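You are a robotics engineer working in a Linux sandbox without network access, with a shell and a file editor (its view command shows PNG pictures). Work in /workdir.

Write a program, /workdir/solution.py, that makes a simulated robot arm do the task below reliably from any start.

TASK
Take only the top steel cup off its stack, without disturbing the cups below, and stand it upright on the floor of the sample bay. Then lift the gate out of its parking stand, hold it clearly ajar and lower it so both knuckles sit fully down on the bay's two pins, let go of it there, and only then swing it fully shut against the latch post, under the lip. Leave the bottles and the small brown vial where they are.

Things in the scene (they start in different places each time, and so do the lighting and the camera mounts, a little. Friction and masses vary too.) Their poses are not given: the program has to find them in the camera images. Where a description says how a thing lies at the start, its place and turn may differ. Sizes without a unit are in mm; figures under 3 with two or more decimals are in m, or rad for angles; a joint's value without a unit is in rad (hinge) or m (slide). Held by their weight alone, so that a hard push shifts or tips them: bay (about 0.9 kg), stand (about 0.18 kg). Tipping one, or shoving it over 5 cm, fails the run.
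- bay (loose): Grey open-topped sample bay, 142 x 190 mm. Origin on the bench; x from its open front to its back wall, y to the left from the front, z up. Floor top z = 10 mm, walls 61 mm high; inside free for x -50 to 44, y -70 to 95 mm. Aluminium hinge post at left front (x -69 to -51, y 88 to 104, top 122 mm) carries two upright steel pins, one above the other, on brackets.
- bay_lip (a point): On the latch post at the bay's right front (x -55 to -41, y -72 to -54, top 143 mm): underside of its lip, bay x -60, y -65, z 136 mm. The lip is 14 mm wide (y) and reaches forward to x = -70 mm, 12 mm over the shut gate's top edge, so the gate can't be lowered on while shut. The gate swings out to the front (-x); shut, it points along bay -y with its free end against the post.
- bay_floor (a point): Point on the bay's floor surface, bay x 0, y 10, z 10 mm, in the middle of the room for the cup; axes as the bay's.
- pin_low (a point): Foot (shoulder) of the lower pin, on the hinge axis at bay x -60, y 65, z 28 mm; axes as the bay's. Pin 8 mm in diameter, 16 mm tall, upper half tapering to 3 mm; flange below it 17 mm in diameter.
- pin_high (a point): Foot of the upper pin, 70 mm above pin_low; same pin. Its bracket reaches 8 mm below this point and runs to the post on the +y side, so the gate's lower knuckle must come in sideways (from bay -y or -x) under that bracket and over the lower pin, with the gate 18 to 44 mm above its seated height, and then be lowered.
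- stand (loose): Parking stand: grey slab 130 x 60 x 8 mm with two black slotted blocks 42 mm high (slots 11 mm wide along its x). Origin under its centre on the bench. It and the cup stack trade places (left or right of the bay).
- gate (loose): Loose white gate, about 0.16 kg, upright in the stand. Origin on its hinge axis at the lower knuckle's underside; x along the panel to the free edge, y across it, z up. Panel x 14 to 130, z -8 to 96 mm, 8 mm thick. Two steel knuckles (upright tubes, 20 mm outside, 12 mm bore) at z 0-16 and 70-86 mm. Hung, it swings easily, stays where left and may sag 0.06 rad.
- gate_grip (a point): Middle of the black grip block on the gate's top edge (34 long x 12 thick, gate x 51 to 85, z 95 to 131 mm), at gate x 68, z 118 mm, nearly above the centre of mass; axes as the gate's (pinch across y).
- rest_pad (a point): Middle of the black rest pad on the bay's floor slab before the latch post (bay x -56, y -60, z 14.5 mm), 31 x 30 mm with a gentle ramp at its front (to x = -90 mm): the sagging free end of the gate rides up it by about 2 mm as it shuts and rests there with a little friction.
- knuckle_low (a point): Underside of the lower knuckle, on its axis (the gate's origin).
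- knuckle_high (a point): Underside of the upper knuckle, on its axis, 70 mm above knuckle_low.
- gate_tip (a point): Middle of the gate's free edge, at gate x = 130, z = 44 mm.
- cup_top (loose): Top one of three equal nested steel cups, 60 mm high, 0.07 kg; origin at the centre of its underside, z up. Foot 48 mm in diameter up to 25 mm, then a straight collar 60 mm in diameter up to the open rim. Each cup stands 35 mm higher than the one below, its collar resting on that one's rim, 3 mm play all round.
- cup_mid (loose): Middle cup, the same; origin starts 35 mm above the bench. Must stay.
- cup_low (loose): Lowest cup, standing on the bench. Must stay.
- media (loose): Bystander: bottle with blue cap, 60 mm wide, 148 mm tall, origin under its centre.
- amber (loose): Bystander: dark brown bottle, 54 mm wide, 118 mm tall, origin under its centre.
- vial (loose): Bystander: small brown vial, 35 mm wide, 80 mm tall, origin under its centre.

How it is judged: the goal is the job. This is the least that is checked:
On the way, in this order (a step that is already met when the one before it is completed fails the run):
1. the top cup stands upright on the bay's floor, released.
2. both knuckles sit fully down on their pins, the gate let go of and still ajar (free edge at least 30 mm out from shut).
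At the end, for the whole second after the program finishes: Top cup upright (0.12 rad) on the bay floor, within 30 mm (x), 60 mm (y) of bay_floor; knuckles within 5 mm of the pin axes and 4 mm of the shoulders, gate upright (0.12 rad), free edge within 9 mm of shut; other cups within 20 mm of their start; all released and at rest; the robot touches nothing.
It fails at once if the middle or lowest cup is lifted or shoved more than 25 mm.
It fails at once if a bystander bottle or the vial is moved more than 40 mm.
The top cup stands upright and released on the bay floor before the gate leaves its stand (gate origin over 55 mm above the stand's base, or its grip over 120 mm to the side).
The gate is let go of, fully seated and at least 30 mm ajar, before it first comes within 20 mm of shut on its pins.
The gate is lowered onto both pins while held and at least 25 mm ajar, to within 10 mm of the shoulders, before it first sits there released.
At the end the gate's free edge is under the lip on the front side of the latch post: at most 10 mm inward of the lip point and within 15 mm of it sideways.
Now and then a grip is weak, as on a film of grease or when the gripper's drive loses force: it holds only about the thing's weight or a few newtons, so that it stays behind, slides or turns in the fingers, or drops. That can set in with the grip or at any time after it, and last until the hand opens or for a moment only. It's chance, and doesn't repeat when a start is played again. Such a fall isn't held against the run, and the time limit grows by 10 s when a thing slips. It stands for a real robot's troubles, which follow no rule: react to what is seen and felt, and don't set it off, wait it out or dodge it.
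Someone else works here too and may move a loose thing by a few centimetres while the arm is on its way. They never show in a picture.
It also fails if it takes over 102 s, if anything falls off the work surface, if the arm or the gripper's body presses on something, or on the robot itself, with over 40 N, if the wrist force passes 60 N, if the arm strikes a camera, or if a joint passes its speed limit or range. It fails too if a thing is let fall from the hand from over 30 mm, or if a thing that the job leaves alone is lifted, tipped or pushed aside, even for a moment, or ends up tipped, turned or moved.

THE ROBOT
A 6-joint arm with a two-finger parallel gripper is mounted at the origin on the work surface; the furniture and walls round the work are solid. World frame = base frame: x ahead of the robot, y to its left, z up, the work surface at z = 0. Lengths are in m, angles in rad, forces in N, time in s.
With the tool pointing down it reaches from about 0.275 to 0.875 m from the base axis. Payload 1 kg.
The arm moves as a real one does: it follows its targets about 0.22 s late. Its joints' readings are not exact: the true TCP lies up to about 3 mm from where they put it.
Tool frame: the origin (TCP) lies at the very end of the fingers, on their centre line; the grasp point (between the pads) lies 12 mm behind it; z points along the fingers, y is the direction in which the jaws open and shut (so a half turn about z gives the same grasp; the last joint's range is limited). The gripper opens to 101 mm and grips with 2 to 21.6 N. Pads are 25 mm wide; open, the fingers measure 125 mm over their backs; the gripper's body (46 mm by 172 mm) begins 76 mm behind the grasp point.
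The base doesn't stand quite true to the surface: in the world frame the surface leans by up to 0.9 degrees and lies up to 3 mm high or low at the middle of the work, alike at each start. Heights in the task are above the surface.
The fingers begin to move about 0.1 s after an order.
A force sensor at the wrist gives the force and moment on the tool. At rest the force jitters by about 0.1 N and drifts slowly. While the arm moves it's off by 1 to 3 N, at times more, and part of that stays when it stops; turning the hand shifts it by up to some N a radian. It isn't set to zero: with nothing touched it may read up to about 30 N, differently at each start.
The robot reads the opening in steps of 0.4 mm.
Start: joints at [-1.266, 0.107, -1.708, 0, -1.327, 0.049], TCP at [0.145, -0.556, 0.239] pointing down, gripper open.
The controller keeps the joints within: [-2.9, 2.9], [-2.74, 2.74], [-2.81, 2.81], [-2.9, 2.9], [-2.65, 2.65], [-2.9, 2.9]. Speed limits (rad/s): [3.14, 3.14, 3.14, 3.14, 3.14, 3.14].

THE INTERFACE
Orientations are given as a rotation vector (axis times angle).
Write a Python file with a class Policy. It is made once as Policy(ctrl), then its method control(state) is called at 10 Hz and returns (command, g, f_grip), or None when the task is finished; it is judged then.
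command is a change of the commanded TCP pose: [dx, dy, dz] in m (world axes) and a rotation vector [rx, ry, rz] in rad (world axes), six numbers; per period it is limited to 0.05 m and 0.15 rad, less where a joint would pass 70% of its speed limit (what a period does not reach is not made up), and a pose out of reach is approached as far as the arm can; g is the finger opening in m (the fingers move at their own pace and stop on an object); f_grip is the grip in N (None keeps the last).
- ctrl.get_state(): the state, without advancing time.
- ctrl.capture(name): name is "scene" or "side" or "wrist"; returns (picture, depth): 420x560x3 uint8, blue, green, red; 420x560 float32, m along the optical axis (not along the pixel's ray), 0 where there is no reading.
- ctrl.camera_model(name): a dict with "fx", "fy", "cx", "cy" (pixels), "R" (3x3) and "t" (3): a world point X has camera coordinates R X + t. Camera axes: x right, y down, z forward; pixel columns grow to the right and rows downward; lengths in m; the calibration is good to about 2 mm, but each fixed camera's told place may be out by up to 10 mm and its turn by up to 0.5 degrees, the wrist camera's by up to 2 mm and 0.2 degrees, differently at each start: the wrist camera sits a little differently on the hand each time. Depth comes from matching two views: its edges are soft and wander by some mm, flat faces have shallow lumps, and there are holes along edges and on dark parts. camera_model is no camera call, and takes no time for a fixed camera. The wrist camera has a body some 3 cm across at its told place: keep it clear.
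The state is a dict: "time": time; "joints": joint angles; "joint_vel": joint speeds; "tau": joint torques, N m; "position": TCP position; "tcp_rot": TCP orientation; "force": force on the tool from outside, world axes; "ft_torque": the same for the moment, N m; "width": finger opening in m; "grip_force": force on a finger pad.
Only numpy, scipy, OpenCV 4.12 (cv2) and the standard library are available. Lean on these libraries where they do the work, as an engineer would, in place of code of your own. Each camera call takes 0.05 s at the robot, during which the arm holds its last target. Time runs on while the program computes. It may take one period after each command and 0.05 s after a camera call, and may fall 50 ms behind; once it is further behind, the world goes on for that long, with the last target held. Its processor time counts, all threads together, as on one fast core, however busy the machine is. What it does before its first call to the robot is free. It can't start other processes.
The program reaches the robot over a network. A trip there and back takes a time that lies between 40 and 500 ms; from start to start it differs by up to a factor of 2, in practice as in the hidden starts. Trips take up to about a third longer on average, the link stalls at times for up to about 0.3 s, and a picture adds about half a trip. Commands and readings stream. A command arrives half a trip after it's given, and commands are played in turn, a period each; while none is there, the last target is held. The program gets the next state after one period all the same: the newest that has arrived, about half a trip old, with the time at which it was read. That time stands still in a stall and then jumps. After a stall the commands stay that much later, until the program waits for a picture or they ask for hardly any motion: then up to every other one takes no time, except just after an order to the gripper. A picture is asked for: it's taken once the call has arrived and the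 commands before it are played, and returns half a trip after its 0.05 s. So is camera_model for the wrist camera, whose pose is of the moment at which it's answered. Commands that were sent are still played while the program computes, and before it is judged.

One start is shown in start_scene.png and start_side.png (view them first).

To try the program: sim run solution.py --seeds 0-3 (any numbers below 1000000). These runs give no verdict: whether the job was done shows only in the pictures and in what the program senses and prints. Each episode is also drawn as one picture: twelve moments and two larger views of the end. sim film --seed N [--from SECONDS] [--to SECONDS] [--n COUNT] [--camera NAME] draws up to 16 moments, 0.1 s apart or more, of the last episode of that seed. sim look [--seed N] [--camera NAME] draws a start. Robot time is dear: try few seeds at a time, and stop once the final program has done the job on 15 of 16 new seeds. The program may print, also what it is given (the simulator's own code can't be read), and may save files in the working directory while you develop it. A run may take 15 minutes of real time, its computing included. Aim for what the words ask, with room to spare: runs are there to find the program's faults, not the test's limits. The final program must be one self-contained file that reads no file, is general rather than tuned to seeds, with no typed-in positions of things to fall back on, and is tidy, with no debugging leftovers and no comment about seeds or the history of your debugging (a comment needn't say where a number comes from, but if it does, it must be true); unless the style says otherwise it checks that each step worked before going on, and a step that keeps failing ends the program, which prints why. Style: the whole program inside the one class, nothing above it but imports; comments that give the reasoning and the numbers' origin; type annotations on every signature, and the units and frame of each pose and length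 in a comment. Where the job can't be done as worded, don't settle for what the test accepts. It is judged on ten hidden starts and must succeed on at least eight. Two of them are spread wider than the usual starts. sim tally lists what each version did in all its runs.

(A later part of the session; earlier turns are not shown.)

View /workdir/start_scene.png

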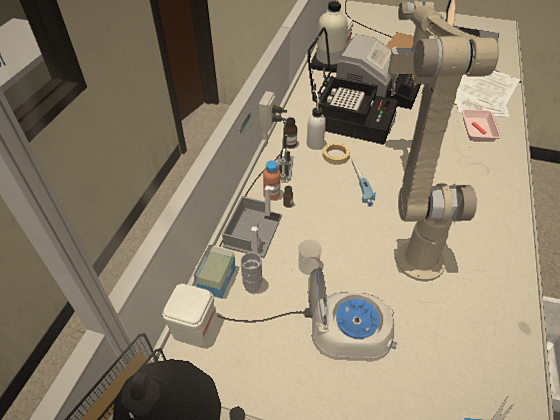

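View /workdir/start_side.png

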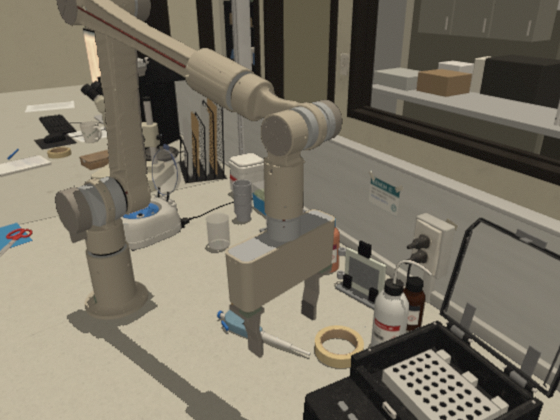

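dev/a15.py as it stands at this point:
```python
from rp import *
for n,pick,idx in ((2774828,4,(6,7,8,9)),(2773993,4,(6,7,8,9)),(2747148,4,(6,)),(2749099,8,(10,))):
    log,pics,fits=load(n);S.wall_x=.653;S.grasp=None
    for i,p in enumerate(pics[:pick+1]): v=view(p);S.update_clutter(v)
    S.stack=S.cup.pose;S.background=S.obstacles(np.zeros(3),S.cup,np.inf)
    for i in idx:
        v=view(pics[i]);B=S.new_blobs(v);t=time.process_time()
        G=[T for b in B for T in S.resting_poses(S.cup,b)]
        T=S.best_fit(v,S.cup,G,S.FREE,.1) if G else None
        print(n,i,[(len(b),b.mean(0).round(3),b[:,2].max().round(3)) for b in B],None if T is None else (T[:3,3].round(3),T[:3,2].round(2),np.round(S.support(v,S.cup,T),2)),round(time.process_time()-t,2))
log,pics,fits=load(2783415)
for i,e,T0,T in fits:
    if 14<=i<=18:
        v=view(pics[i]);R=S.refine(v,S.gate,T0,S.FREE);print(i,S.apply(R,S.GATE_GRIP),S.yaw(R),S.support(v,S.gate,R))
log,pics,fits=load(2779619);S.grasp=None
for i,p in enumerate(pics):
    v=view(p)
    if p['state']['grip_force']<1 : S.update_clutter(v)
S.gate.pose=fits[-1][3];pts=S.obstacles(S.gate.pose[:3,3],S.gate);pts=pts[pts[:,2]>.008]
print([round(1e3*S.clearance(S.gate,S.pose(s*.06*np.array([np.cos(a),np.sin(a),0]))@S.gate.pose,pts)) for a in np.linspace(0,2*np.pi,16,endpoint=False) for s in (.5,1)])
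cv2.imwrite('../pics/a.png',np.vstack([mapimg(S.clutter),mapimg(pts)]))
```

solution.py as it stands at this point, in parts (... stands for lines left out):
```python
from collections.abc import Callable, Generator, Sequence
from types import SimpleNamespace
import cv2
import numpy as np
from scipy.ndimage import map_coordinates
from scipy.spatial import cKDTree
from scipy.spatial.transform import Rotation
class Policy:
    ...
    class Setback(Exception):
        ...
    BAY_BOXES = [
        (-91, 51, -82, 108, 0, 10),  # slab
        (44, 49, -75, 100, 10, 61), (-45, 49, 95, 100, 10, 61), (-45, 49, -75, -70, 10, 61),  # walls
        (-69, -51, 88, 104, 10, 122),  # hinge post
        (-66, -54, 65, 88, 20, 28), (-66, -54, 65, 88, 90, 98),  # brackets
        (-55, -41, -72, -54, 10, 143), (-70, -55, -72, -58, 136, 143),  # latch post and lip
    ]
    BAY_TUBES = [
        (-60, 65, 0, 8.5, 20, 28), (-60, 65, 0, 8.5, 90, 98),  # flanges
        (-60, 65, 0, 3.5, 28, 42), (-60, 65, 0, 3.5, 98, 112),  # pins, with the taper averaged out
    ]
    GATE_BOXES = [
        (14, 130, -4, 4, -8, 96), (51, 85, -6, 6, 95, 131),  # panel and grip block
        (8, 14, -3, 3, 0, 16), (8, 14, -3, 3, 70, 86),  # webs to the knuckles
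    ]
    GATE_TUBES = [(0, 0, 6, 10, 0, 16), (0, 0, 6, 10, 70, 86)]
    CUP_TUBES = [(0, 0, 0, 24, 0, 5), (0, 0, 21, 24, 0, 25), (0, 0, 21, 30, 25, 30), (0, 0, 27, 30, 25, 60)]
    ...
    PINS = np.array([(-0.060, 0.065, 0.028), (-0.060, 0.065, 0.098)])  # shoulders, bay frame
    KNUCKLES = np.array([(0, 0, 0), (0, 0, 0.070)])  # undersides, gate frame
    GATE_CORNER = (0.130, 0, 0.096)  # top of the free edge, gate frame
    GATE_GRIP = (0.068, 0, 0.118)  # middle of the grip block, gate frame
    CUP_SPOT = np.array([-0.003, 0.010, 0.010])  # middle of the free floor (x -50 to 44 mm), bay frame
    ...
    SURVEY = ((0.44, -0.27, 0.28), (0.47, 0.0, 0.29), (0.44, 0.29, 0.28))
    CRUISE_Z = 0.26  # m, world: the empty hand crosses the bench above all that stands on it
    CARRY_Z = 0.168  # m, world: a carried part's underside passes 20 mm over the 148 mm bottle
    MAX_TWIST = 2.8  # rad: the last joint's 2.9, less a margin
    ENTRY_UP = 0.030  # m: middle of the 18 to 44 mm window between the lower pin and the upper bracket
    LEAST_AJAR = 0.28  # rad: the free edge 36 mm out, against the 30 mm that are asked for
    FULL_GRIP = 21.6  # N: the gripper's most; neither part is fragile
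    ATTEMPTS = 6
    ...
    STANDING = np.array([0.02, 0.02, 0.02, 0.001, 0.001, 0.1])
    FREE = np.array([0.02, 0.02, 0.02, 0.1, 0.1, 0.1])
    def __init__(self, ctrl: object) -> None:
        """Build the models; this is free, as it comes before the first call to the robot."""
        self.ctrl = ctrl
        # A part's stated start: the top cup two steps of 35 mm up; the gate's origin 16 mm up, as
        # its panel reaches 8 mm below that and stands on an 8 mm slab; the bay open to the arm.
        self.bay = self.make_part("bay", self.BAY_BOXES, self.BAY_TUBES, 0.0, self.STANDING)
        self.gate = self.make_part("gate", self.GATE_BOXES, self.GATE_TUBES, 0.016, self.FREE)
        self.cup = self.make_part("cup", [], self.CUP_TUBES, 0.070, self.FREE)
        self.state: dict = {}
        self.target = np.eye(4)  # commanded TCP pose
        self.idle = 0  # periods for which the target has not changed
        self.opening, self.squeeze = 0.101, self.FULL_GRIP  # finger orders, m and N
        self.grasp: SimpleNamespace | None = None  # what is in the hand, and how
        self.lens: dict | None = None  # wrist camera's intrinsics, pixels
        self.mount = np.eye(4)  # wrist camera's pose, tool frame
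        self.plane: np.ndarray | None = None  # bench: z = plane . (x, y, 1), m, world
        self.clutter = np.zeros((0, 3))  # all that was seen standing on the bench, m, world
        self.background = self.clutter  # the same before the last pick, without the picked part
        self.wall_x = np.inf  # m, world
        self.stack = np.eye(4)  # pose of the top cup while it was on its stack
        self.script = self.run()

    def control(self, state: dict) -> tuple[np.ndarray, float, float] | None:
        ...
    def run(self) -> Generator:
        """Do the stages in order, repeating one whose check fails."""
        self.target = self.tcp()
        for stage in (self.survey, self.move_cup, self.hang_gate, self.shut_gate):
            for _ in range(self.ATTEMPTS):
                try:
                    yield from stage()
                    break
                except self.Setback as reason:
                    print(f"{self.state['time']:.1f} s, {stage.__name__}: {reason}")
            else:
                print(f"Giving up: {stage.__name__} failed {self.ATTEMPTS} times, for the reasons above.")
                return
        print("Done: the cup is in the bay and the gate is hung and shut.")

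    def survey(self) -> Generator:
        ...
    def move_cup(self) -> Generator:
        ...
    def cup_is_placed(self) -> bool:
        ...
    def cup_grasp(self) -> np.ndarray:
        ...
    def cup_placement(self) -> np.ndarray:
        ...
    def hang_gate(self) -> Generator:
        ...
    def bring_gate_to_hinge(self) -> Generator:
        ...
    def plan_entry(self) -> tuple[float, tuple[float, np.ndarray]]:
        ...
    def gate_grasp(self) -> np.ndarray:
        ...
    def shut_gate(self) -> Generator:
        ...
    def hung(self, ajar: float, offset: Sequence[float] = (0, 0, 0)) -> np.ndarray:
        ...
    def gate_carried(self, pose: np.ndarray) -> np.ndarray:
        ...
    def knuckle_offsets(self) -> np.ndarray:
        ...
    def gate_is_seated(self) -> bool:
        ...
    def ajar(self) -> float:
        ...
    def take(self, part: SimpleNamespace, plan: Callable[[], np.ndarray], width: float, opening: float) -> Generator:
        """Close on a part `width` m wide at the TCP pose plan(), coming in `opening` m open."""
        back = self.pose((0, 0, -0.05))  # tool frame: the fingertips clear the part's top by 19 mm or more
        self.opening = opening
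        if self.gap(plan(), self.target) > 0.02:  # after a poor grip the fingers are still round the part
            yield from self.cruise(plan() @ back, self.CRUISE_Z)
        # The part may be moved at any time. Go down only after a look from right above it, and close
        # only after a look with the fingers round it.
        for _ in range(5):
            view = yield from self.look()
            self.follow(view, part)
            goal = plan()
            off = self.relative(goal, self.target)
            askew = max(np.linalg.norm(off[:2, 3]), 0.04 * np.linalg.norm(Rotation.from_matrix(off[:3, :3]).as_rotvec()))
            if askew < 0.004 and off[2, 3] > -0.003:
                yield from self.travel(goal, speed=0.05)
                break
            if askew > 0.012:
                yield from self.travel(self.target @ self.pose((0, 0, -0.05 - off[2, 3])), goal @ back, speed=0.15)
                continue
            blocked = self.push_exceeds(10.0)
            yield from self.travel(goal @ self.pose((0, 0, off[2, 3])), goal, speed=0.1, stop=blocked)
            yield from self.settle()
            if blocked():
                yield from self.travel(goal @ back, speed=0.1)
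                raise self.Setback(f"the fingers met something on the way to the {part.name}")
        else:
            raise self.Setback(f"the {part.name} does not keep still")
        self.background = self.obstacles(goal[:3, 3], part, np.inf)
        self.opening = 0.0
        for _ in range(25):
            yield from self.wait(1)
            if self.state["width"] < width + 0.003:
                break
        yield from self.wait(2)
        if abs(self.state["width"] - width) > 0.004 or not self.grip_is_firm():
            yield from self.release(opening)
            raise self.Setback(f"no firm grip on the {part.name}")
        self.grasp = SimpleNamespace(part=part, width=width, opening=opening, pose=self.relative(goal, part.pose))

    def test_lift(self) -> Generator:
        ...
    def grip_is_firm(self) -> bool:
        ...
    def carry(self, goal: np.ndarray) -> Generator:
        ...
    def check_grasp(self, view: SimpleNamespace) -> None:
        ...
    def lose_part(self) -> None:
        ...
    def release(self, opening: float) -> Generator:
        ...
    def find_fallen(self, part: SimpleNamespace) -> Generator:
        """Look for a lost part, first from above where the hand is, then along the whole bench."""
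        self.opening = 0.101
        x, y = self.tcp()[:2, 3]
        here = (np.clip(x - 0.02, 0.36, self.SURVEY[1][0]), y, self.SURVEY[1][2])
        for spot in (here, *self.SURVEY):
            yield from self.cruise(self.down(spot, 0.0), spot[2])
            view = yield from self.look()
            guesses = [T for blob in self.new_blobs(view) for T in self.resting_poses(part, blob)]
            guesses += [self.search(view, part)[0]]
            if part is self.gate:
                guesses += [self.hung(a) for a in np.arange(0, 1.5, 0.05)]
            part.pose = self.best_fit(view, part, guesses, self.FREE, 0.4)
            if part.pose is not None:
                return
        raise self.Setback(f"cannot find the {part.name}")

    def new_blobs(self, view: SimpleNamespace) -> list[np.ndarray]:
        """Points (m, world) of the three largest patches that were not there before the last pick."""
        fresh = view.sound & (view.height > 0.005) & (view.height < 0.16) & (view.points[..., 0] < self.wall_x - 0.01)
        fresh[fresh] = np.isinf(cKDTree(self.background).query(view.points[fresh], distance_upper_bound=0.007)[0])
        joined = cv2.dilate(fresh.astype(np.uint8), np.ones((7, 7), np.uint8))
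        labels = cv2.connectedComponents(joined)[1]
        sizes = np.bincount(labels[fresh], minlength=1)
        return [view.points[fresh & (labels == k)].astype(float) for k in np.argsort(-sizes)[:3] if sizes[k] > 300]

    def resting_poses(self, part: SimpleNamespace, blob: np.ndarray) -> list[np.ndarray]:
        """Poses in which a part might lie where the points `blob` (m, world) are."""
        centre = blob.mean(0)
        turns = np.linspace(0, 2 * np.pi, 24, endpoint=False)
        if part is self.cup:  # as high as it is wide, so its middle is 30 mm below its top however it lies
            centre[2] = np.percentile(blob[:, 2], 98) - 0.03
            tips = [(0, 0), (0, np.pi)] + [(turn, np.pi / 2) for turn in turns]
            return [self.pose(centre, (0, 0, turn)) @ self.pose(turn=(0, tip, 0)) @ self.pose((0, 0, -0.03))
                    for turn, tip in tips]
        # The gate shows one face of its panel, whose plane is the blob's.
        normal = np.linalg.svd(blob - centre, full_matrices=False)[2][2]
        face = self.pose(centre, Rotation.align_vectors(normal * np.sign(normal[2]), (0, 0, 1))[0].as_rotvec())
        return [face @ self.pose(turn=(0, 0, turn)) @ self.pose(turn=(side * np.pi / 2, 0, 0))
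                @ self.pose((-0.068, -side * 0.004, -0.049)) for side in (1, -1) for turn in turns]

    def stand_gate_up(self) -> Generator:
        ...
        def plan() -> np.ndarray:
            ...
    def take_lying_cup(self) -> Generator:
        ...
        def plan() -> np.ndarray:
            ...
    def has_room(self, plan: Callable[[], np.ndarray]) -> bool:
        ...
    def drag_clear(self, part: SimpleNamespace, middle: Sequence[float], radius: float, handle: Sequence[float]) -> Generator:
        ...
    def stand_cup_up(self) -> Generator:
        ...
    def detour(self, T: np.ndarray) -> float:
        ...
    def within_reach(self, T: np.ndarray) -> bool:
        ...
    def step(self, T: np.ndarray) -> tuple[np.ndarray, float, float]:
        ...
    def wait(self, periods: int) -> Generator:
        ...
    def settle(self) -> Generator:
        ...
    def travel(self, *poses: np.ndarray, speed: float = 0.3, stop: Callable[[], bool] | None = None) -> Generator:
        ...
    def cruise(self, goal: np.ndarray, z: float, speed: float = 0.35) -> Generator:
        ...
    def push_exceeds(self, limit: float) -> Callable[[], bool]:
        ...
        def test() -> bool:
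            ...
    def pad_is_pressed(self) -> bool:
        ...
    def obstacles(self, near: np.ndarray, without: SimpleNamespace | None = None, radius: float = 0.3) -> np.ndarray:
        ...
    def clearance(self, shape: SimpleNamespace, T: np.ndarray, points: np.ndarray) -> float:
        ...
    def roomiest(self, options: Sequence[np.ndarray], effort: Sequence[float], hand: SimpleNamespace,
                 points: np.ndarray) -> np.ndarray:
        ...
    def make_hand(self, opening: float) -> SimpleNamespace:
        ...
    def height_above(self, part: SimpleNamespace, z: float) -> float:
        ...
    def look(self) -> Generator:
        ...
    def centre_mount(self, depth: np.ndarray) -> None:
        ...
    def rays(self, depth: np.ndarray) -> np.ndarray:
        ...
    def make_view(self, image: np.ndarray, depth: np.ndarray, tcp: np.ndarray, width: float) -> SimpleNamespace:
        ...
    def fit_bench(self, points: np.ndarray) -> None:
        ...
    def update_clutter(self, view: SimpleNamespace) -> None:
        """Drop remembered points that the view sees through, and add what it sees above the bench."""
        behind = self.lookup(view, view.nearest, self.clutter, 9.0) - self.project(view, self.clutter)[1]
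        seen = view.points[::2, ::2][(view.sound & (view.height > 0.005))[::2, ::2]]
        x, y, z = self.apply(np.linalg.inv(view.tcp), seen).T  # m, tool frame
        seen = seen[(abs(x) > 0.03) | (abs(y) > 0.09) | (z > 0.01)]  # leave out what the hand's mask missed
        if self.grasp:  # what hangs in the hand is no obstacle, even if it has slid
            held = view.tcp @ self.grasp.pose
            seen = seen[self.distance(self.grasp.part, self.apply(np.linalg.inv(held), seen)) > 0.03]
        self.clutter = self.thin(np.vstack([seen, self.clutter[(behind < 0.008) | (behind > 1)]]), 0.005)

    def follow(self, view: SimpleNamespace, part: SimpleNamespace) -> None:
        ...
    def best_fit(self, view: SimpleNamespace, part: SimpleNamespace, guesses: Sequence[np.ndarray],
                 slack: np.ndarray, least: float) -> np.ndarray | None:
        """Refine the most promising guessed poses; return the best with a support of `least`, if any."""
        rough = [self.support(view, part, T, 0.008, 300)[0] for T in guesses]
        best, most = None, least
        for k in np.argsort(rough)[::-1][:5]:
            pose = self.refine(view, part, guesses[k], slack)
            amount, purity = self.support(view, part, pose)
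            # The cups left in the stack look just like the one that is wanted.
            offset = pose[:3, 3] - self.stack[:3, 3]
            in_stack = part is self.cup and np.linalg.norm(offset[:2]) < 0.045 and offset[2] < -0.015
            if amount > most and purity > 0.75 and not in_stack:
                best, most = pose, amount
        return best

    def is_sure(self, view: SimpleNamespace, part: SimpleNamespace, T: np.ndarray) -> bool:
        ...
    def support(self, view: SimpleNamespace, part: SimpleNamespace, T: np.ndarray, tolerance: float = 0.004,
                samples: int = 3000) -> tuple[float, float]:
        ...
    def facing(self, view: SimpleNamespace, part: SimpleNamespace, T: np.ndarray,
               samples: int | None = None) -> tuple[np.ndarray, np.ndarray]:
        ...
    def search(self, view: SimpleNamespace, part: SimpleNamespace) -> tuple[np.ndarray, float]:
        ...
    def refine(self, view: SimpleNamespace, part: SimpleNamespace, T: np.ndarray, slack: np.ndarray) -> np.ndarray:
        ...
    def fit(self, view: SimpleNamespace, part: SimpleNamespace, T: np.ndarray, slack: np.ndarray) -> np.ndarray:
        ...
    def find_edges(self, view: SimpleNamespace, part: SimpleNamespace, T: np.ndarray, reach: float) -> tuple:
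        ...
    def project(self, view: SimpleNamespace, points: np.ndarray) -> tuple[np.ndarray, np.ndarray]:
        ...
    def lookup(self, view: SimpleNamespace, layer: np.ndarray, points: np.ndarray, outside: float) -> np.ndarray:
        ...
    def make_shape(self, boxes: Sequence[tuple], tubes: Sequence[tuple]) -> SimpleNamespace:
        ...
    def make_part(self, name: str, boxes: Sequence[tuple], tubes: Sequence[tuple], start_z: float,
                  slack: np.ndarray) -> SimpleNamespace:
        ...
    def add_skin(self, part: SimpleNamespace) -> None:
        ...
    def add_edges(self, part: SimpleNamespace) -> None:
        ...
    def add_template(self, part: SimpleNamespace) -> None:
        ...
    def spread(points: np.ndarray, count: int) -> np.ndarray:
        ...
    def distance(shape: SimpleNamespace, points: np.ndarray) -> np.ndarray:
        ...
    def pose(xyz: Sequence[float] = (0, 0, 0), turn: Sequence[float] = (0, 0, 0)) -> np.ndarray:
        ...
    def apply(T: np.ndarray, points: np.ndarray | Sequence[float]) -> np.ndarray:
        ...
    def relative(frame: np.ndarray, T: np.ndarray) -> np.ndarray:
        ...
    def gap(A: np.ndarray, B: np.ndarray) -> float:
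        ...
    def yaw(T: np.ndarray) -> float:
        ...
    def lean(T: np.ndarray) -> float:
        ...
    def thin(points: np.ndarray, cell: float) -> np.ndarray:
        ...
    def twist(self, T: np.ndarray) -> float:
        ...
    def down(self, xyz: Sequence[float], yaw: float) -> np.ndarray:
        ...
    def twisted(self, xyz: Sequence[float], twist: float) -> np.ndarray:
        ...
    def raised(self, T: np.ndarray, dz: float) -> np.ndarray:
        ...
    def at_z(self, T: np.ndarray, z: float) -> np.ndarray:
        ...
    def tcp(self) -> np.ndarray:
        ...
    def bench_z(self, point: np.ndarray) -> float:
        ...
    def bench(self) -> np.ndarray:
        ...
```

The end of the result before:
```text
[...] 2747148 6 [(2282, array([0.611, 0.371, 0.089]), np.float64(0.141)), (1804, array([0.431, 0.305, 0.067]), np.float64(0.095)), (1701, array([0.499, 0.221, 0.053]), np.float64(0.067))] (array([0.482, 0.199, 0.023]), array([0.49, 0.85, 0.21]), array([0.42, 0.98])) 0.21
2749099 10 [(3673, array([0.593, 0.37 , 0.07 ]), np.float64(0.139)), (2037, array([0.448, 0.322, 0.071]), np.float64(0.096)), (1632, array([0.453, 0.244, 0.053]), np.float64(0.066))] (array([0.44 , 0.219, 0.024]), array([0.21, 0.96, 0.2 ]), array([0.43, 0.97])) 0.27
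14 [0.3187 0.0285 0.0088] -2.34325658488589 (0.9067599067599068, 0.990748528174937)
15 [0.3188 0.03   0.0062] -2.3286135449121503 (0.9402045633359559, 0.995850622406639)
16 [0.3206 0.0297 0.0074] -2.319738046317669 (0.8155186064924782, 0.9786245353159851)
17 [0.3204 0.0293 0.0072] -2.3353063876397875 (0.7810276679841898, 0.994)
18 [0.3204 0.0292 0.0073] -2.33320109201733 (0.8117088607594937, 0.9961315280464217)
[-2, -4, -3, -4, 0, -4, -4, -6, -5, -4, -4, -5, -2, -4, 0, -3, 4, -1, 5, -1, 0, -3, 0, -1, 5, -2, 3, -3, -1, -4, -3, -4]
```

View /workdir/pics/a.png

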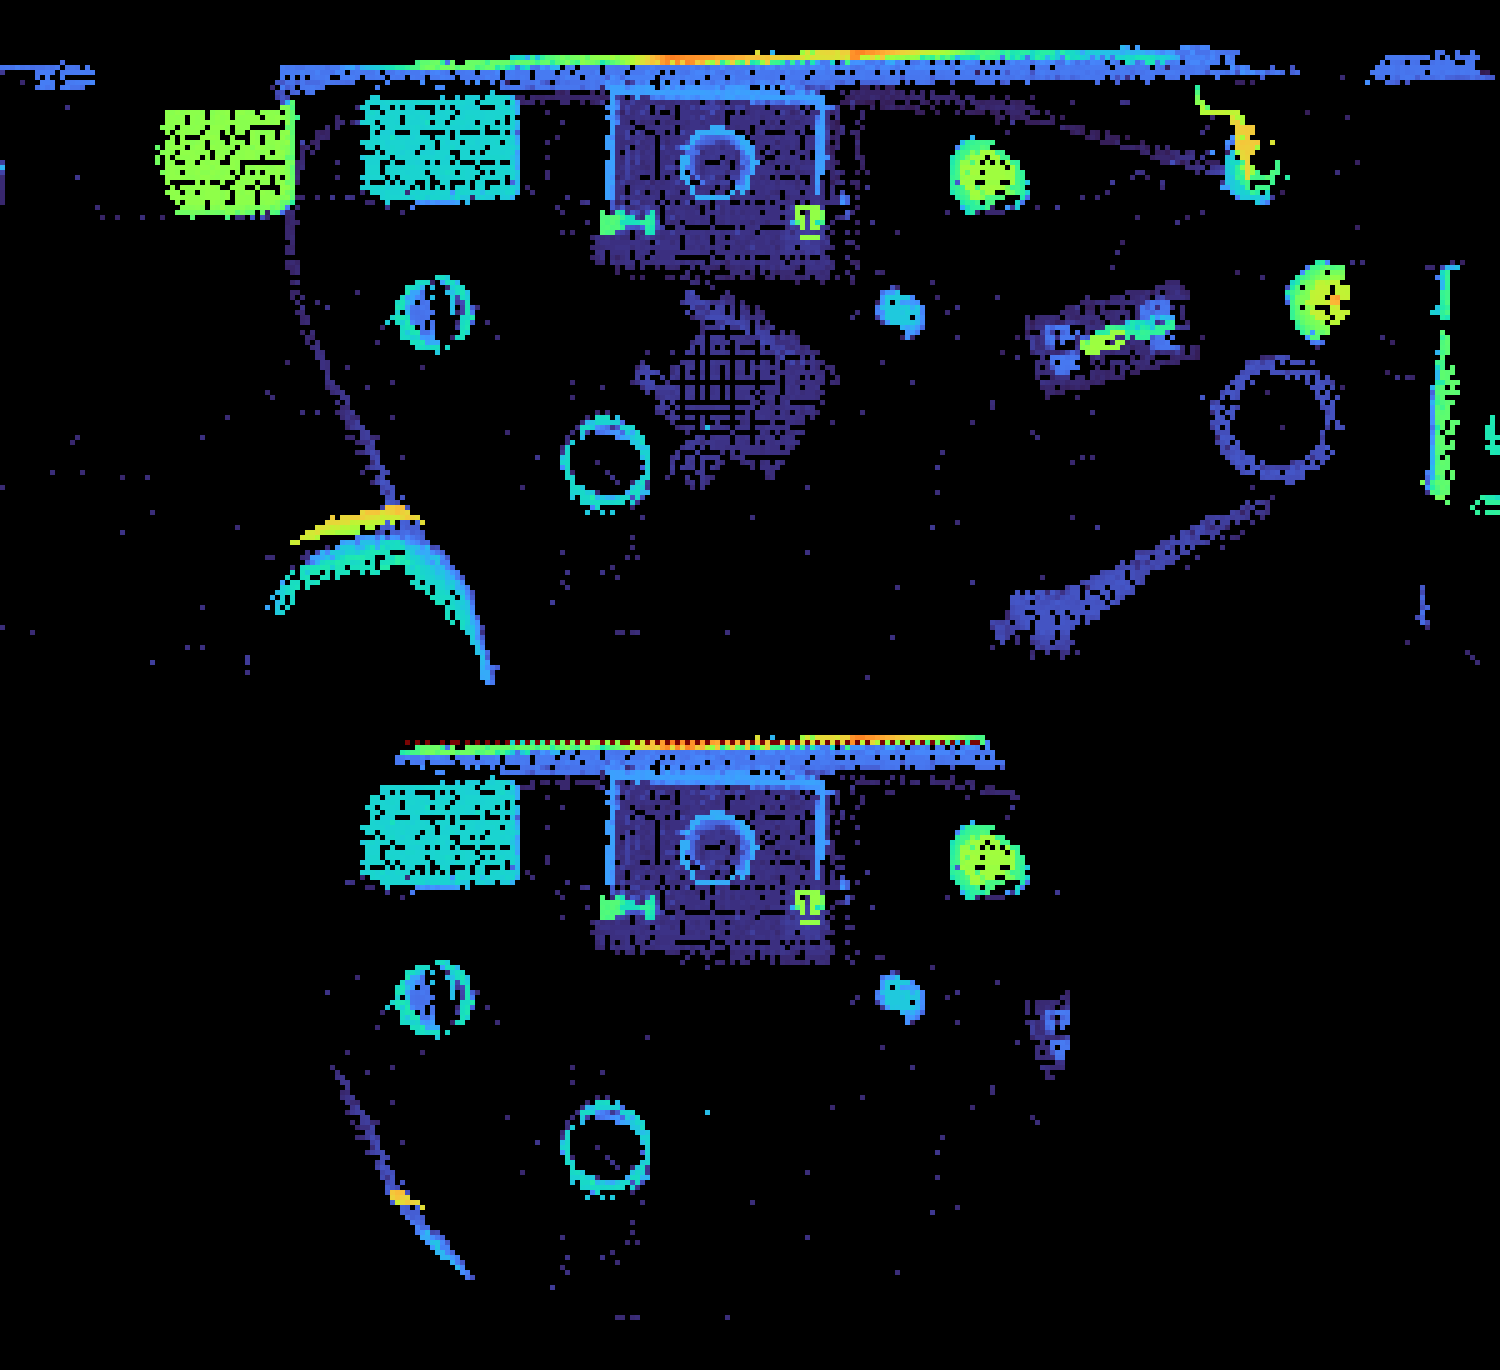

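```bash
cd /workdir; python3 - <<'E'
s=open('solution.py').read()
def rep(a,b,n=1):
    global s
    assert s.count(a)==n,(a,s.count(a)); s=s.replace(a,b)
def between(a,b,new):
    global s
    i=s.index(a);j=s.index(b,i);s=s[:i]+new+s[j:]
rep("        self.background = self.obstacles(goal[:3, 3], part, np.inf)\n","")
rep("# the same before the last pick, without the picked part","# the same when the present stage began")
rep('''self.shut_gate):
''','''self.shut_gate):
            self.background = self.clutter
''')
between('''            guesses = [T for blob''','''        raise self.Setback(f"cannot find''','''            places = [self.resting_poses(part, blob) for blob in self.new_blobs(view)]
            places.append([self.search(view, part)[0]])  # back where it started
            if part is self.gate:  # on the pins, or perched on their tips
                places.append([self.hung(a, (0, 0, up)) for a in np.arange(0, 1.5, 0.06) for up in (0, 0.016)])
            for guesses in places:
                part.pose = self.best_fit(view, part, guesses, self.FREE, 0.3)
                if part.pose is not None:
                    return
''')
between('    def new_blobs','        joined =','''    def new_blobs(self, view: SimpleNamespace) -> list[np.ndarray]:
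        """Points (m, world) of the three largest patches that rise above what stood there earlier."""
        fresh = view.sound & (view.height > 0.005) & (view.height < 0.16) & (view.points[..., 0] < self.wall_x - 0.02)
        points = view.points[fresh]
        # Heights of the background in 5 mm cells, 1.5 m each way from the base, widened by two cells.
        old, now = (tuple(np.clip(np.rint(p[:, :2] / 0.005).astype(int) + 300, 0, 600).T) for p in (self.background, points))
        relief = np.zeros((601, 601))
        np.maximum.at(relief, old, self.background[:, 2])
        above = points[:, 2] > cv2.dilate(relief, np.ones((5, 5)))[now] + 0.005
        fresh[fresh] = above & (self.distance(self.bay, self.apply(np.linalg.inv(self.bay.pose), points)) > 0.005)
''')
rep('''        centre = blob.mean(0)
        turns''','''        turns''')
rep('''            centre[2] = np.percentile(blob[:, 2], 98) - 0.03
''','''            low, high = np.percentile(blob, (2, 98), axis=0)
            centre = (*(low + high)[:2] / 2, high[2] - 0.03)
''')
rep('''        normal = np.linalg.svd(''','''        centre = blob.mean(0)
        normal = np.linalg.svd(''')
rep("purity > 0.75 and","purity > 0.8 and")
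rep('''        seen = view.points[::2, ::2][(view.sound & (view.height > 0.005))[::2, ::2]]
''','''        # Lone pixels, and thin low fringes along the depth's edges, are matching errors.
        raised = (view.sound & (view.height > 0.005)).astype(np.float32)
        real = raised * cv2.blur(raised, (5, 5)) > np.where(view.height < 0.025, 0.7, 0.25)
        seen = view.points[::2, ::2][real[::2, ::2]]
''')
open('solution.py','w').write(s)
E
cd dev; python3 - <<'E'
s=open('a15.py').read()
s=s.replace("S.background=S.obstacles(np.zeros(3),S.cup,np.inf)","S.background=S.clutter").replace("pics[:pick+1]","pics[:3]").replace("S.stack=S.cup.pose","S.stack=pics[3]['poses']['cup']")
s=s.replace('''        G=[T for b in B for T in S.resting_poses(S.cup,b)]
        T=S.best_fit(v,S.cup,G,S.FREE,.1) if G else None''','''        T=None
        for b in B:
            if T is None: T=S.best_fit(v,S.cup,S.resting_poses(S.cup,b),S.FREE,.3)''')
open('a15.py','w').write(s)
E
OMP_NUM_THREADS=1 python3 a15.py
```

View /workdir/pics/a.png

```text
2774828 6 [(1488, array([0.475, 0.236, 0.053]), np.float64(0.067)), (559, array([0.325, 0.131, 0.063]), np.float64(0.092))] (array([0.455, 0.218, 0.023]), array([0.54, 0.81, 0.23]), array([0.39, 0.95])) 0.28
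2774828 7 [] None 0.0
2774828 8 [(1843, array([0.476, 0.234, 0.052]), np.float64(0.067))] (array([0.454, 0.219, 0.023]), array([0.51, 0.83, 0.25]), array([0.44, 0.97])) 0.35
2774828 9 [(1800, array([0.479, 0.245, 0.046]), np.float64(0.068))] (array([0.458, 0.218, 0.024]), array([0.54, 0.81, 0.23]), array([0.41, 0.96])) 0.19
2773993 6 [(820, array([0.463, 0.181, 0.031]), np.float64(0.059)), (364, array([0.342, 0.13 , 0.072]), np.float64(0.092))] (array([0.472, 0.175, 0.   ]), array([ 0.01, -0.01,  1.  ]), array([0.49, 0.82])) 0.25
2773993 7 [] None 0.0
2773993 8 [(1265, array([0.466, 0.185, 0.037]), np.float64(0.06))] (array([0.47 , 0.175, 0.   ]), array([-0.  ,  0.01,  1.  ]), array([0.6 , 0.94])) 0.23
2773993 9 [(1201, array([0.472, 0.164, 0.035]), np.float64(0.06))] (array([0.475, 0.176, 0.   ]), array([ 0.01, -0.01,  1.  ]), array([0.6 , 0.92])) 0.21
2747148 6 [(1696, array([0.499, 0.221, 0.053]), np.float64(0.067)), (493, array([0.325, 0.131, 0.066]), np.float64(0.092))] (array([0.482, 0.199, 0.023]), array([0.49, 0.85, 0.21]), array([0.42, 0.98])) 0.2
2749099 10 [(1609, array([0.453, 0.243, 0.053]), np.float64(0.066)), (373, array([0.34 , 0.131, 0.072]), np.float64(0.092))] (array([0.44 , 0.218, 0.024]), array([0.21, 0.96, 0.2 ]), array([0.42, 0.97])) 0.26
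14 [0.3187 0.0285 0.0088] -2.34325658488589 (0.9067599067599068, 0.990748528174937)
15 [0.3188 0.03   0.0062] -2.3286135449121503 (0.9402045633359559, 0.995850622406639)
16 [0.3206 0.0297 0.0074] -2.319738046317669 (0.8155186064924782, 0.9786245353159851)
17 [0.3204 0.0293 0.0072] -2.3353063876397875 (0.7810276679841898, 0.994)
18 [0.3204 0.0292 0.0073] -2.33320109201733 (0.8117088607594937, 0.9961315280464217)
[-2, -4, -2, -4, 1, -4, -3, -5, -3, -3, -3, -5, -3, -3, 0, -2, 6, -1, 14, 12, 26, 30, 25, 30, 15, 15, 5, -2, 0, -4, -3, -4]
```

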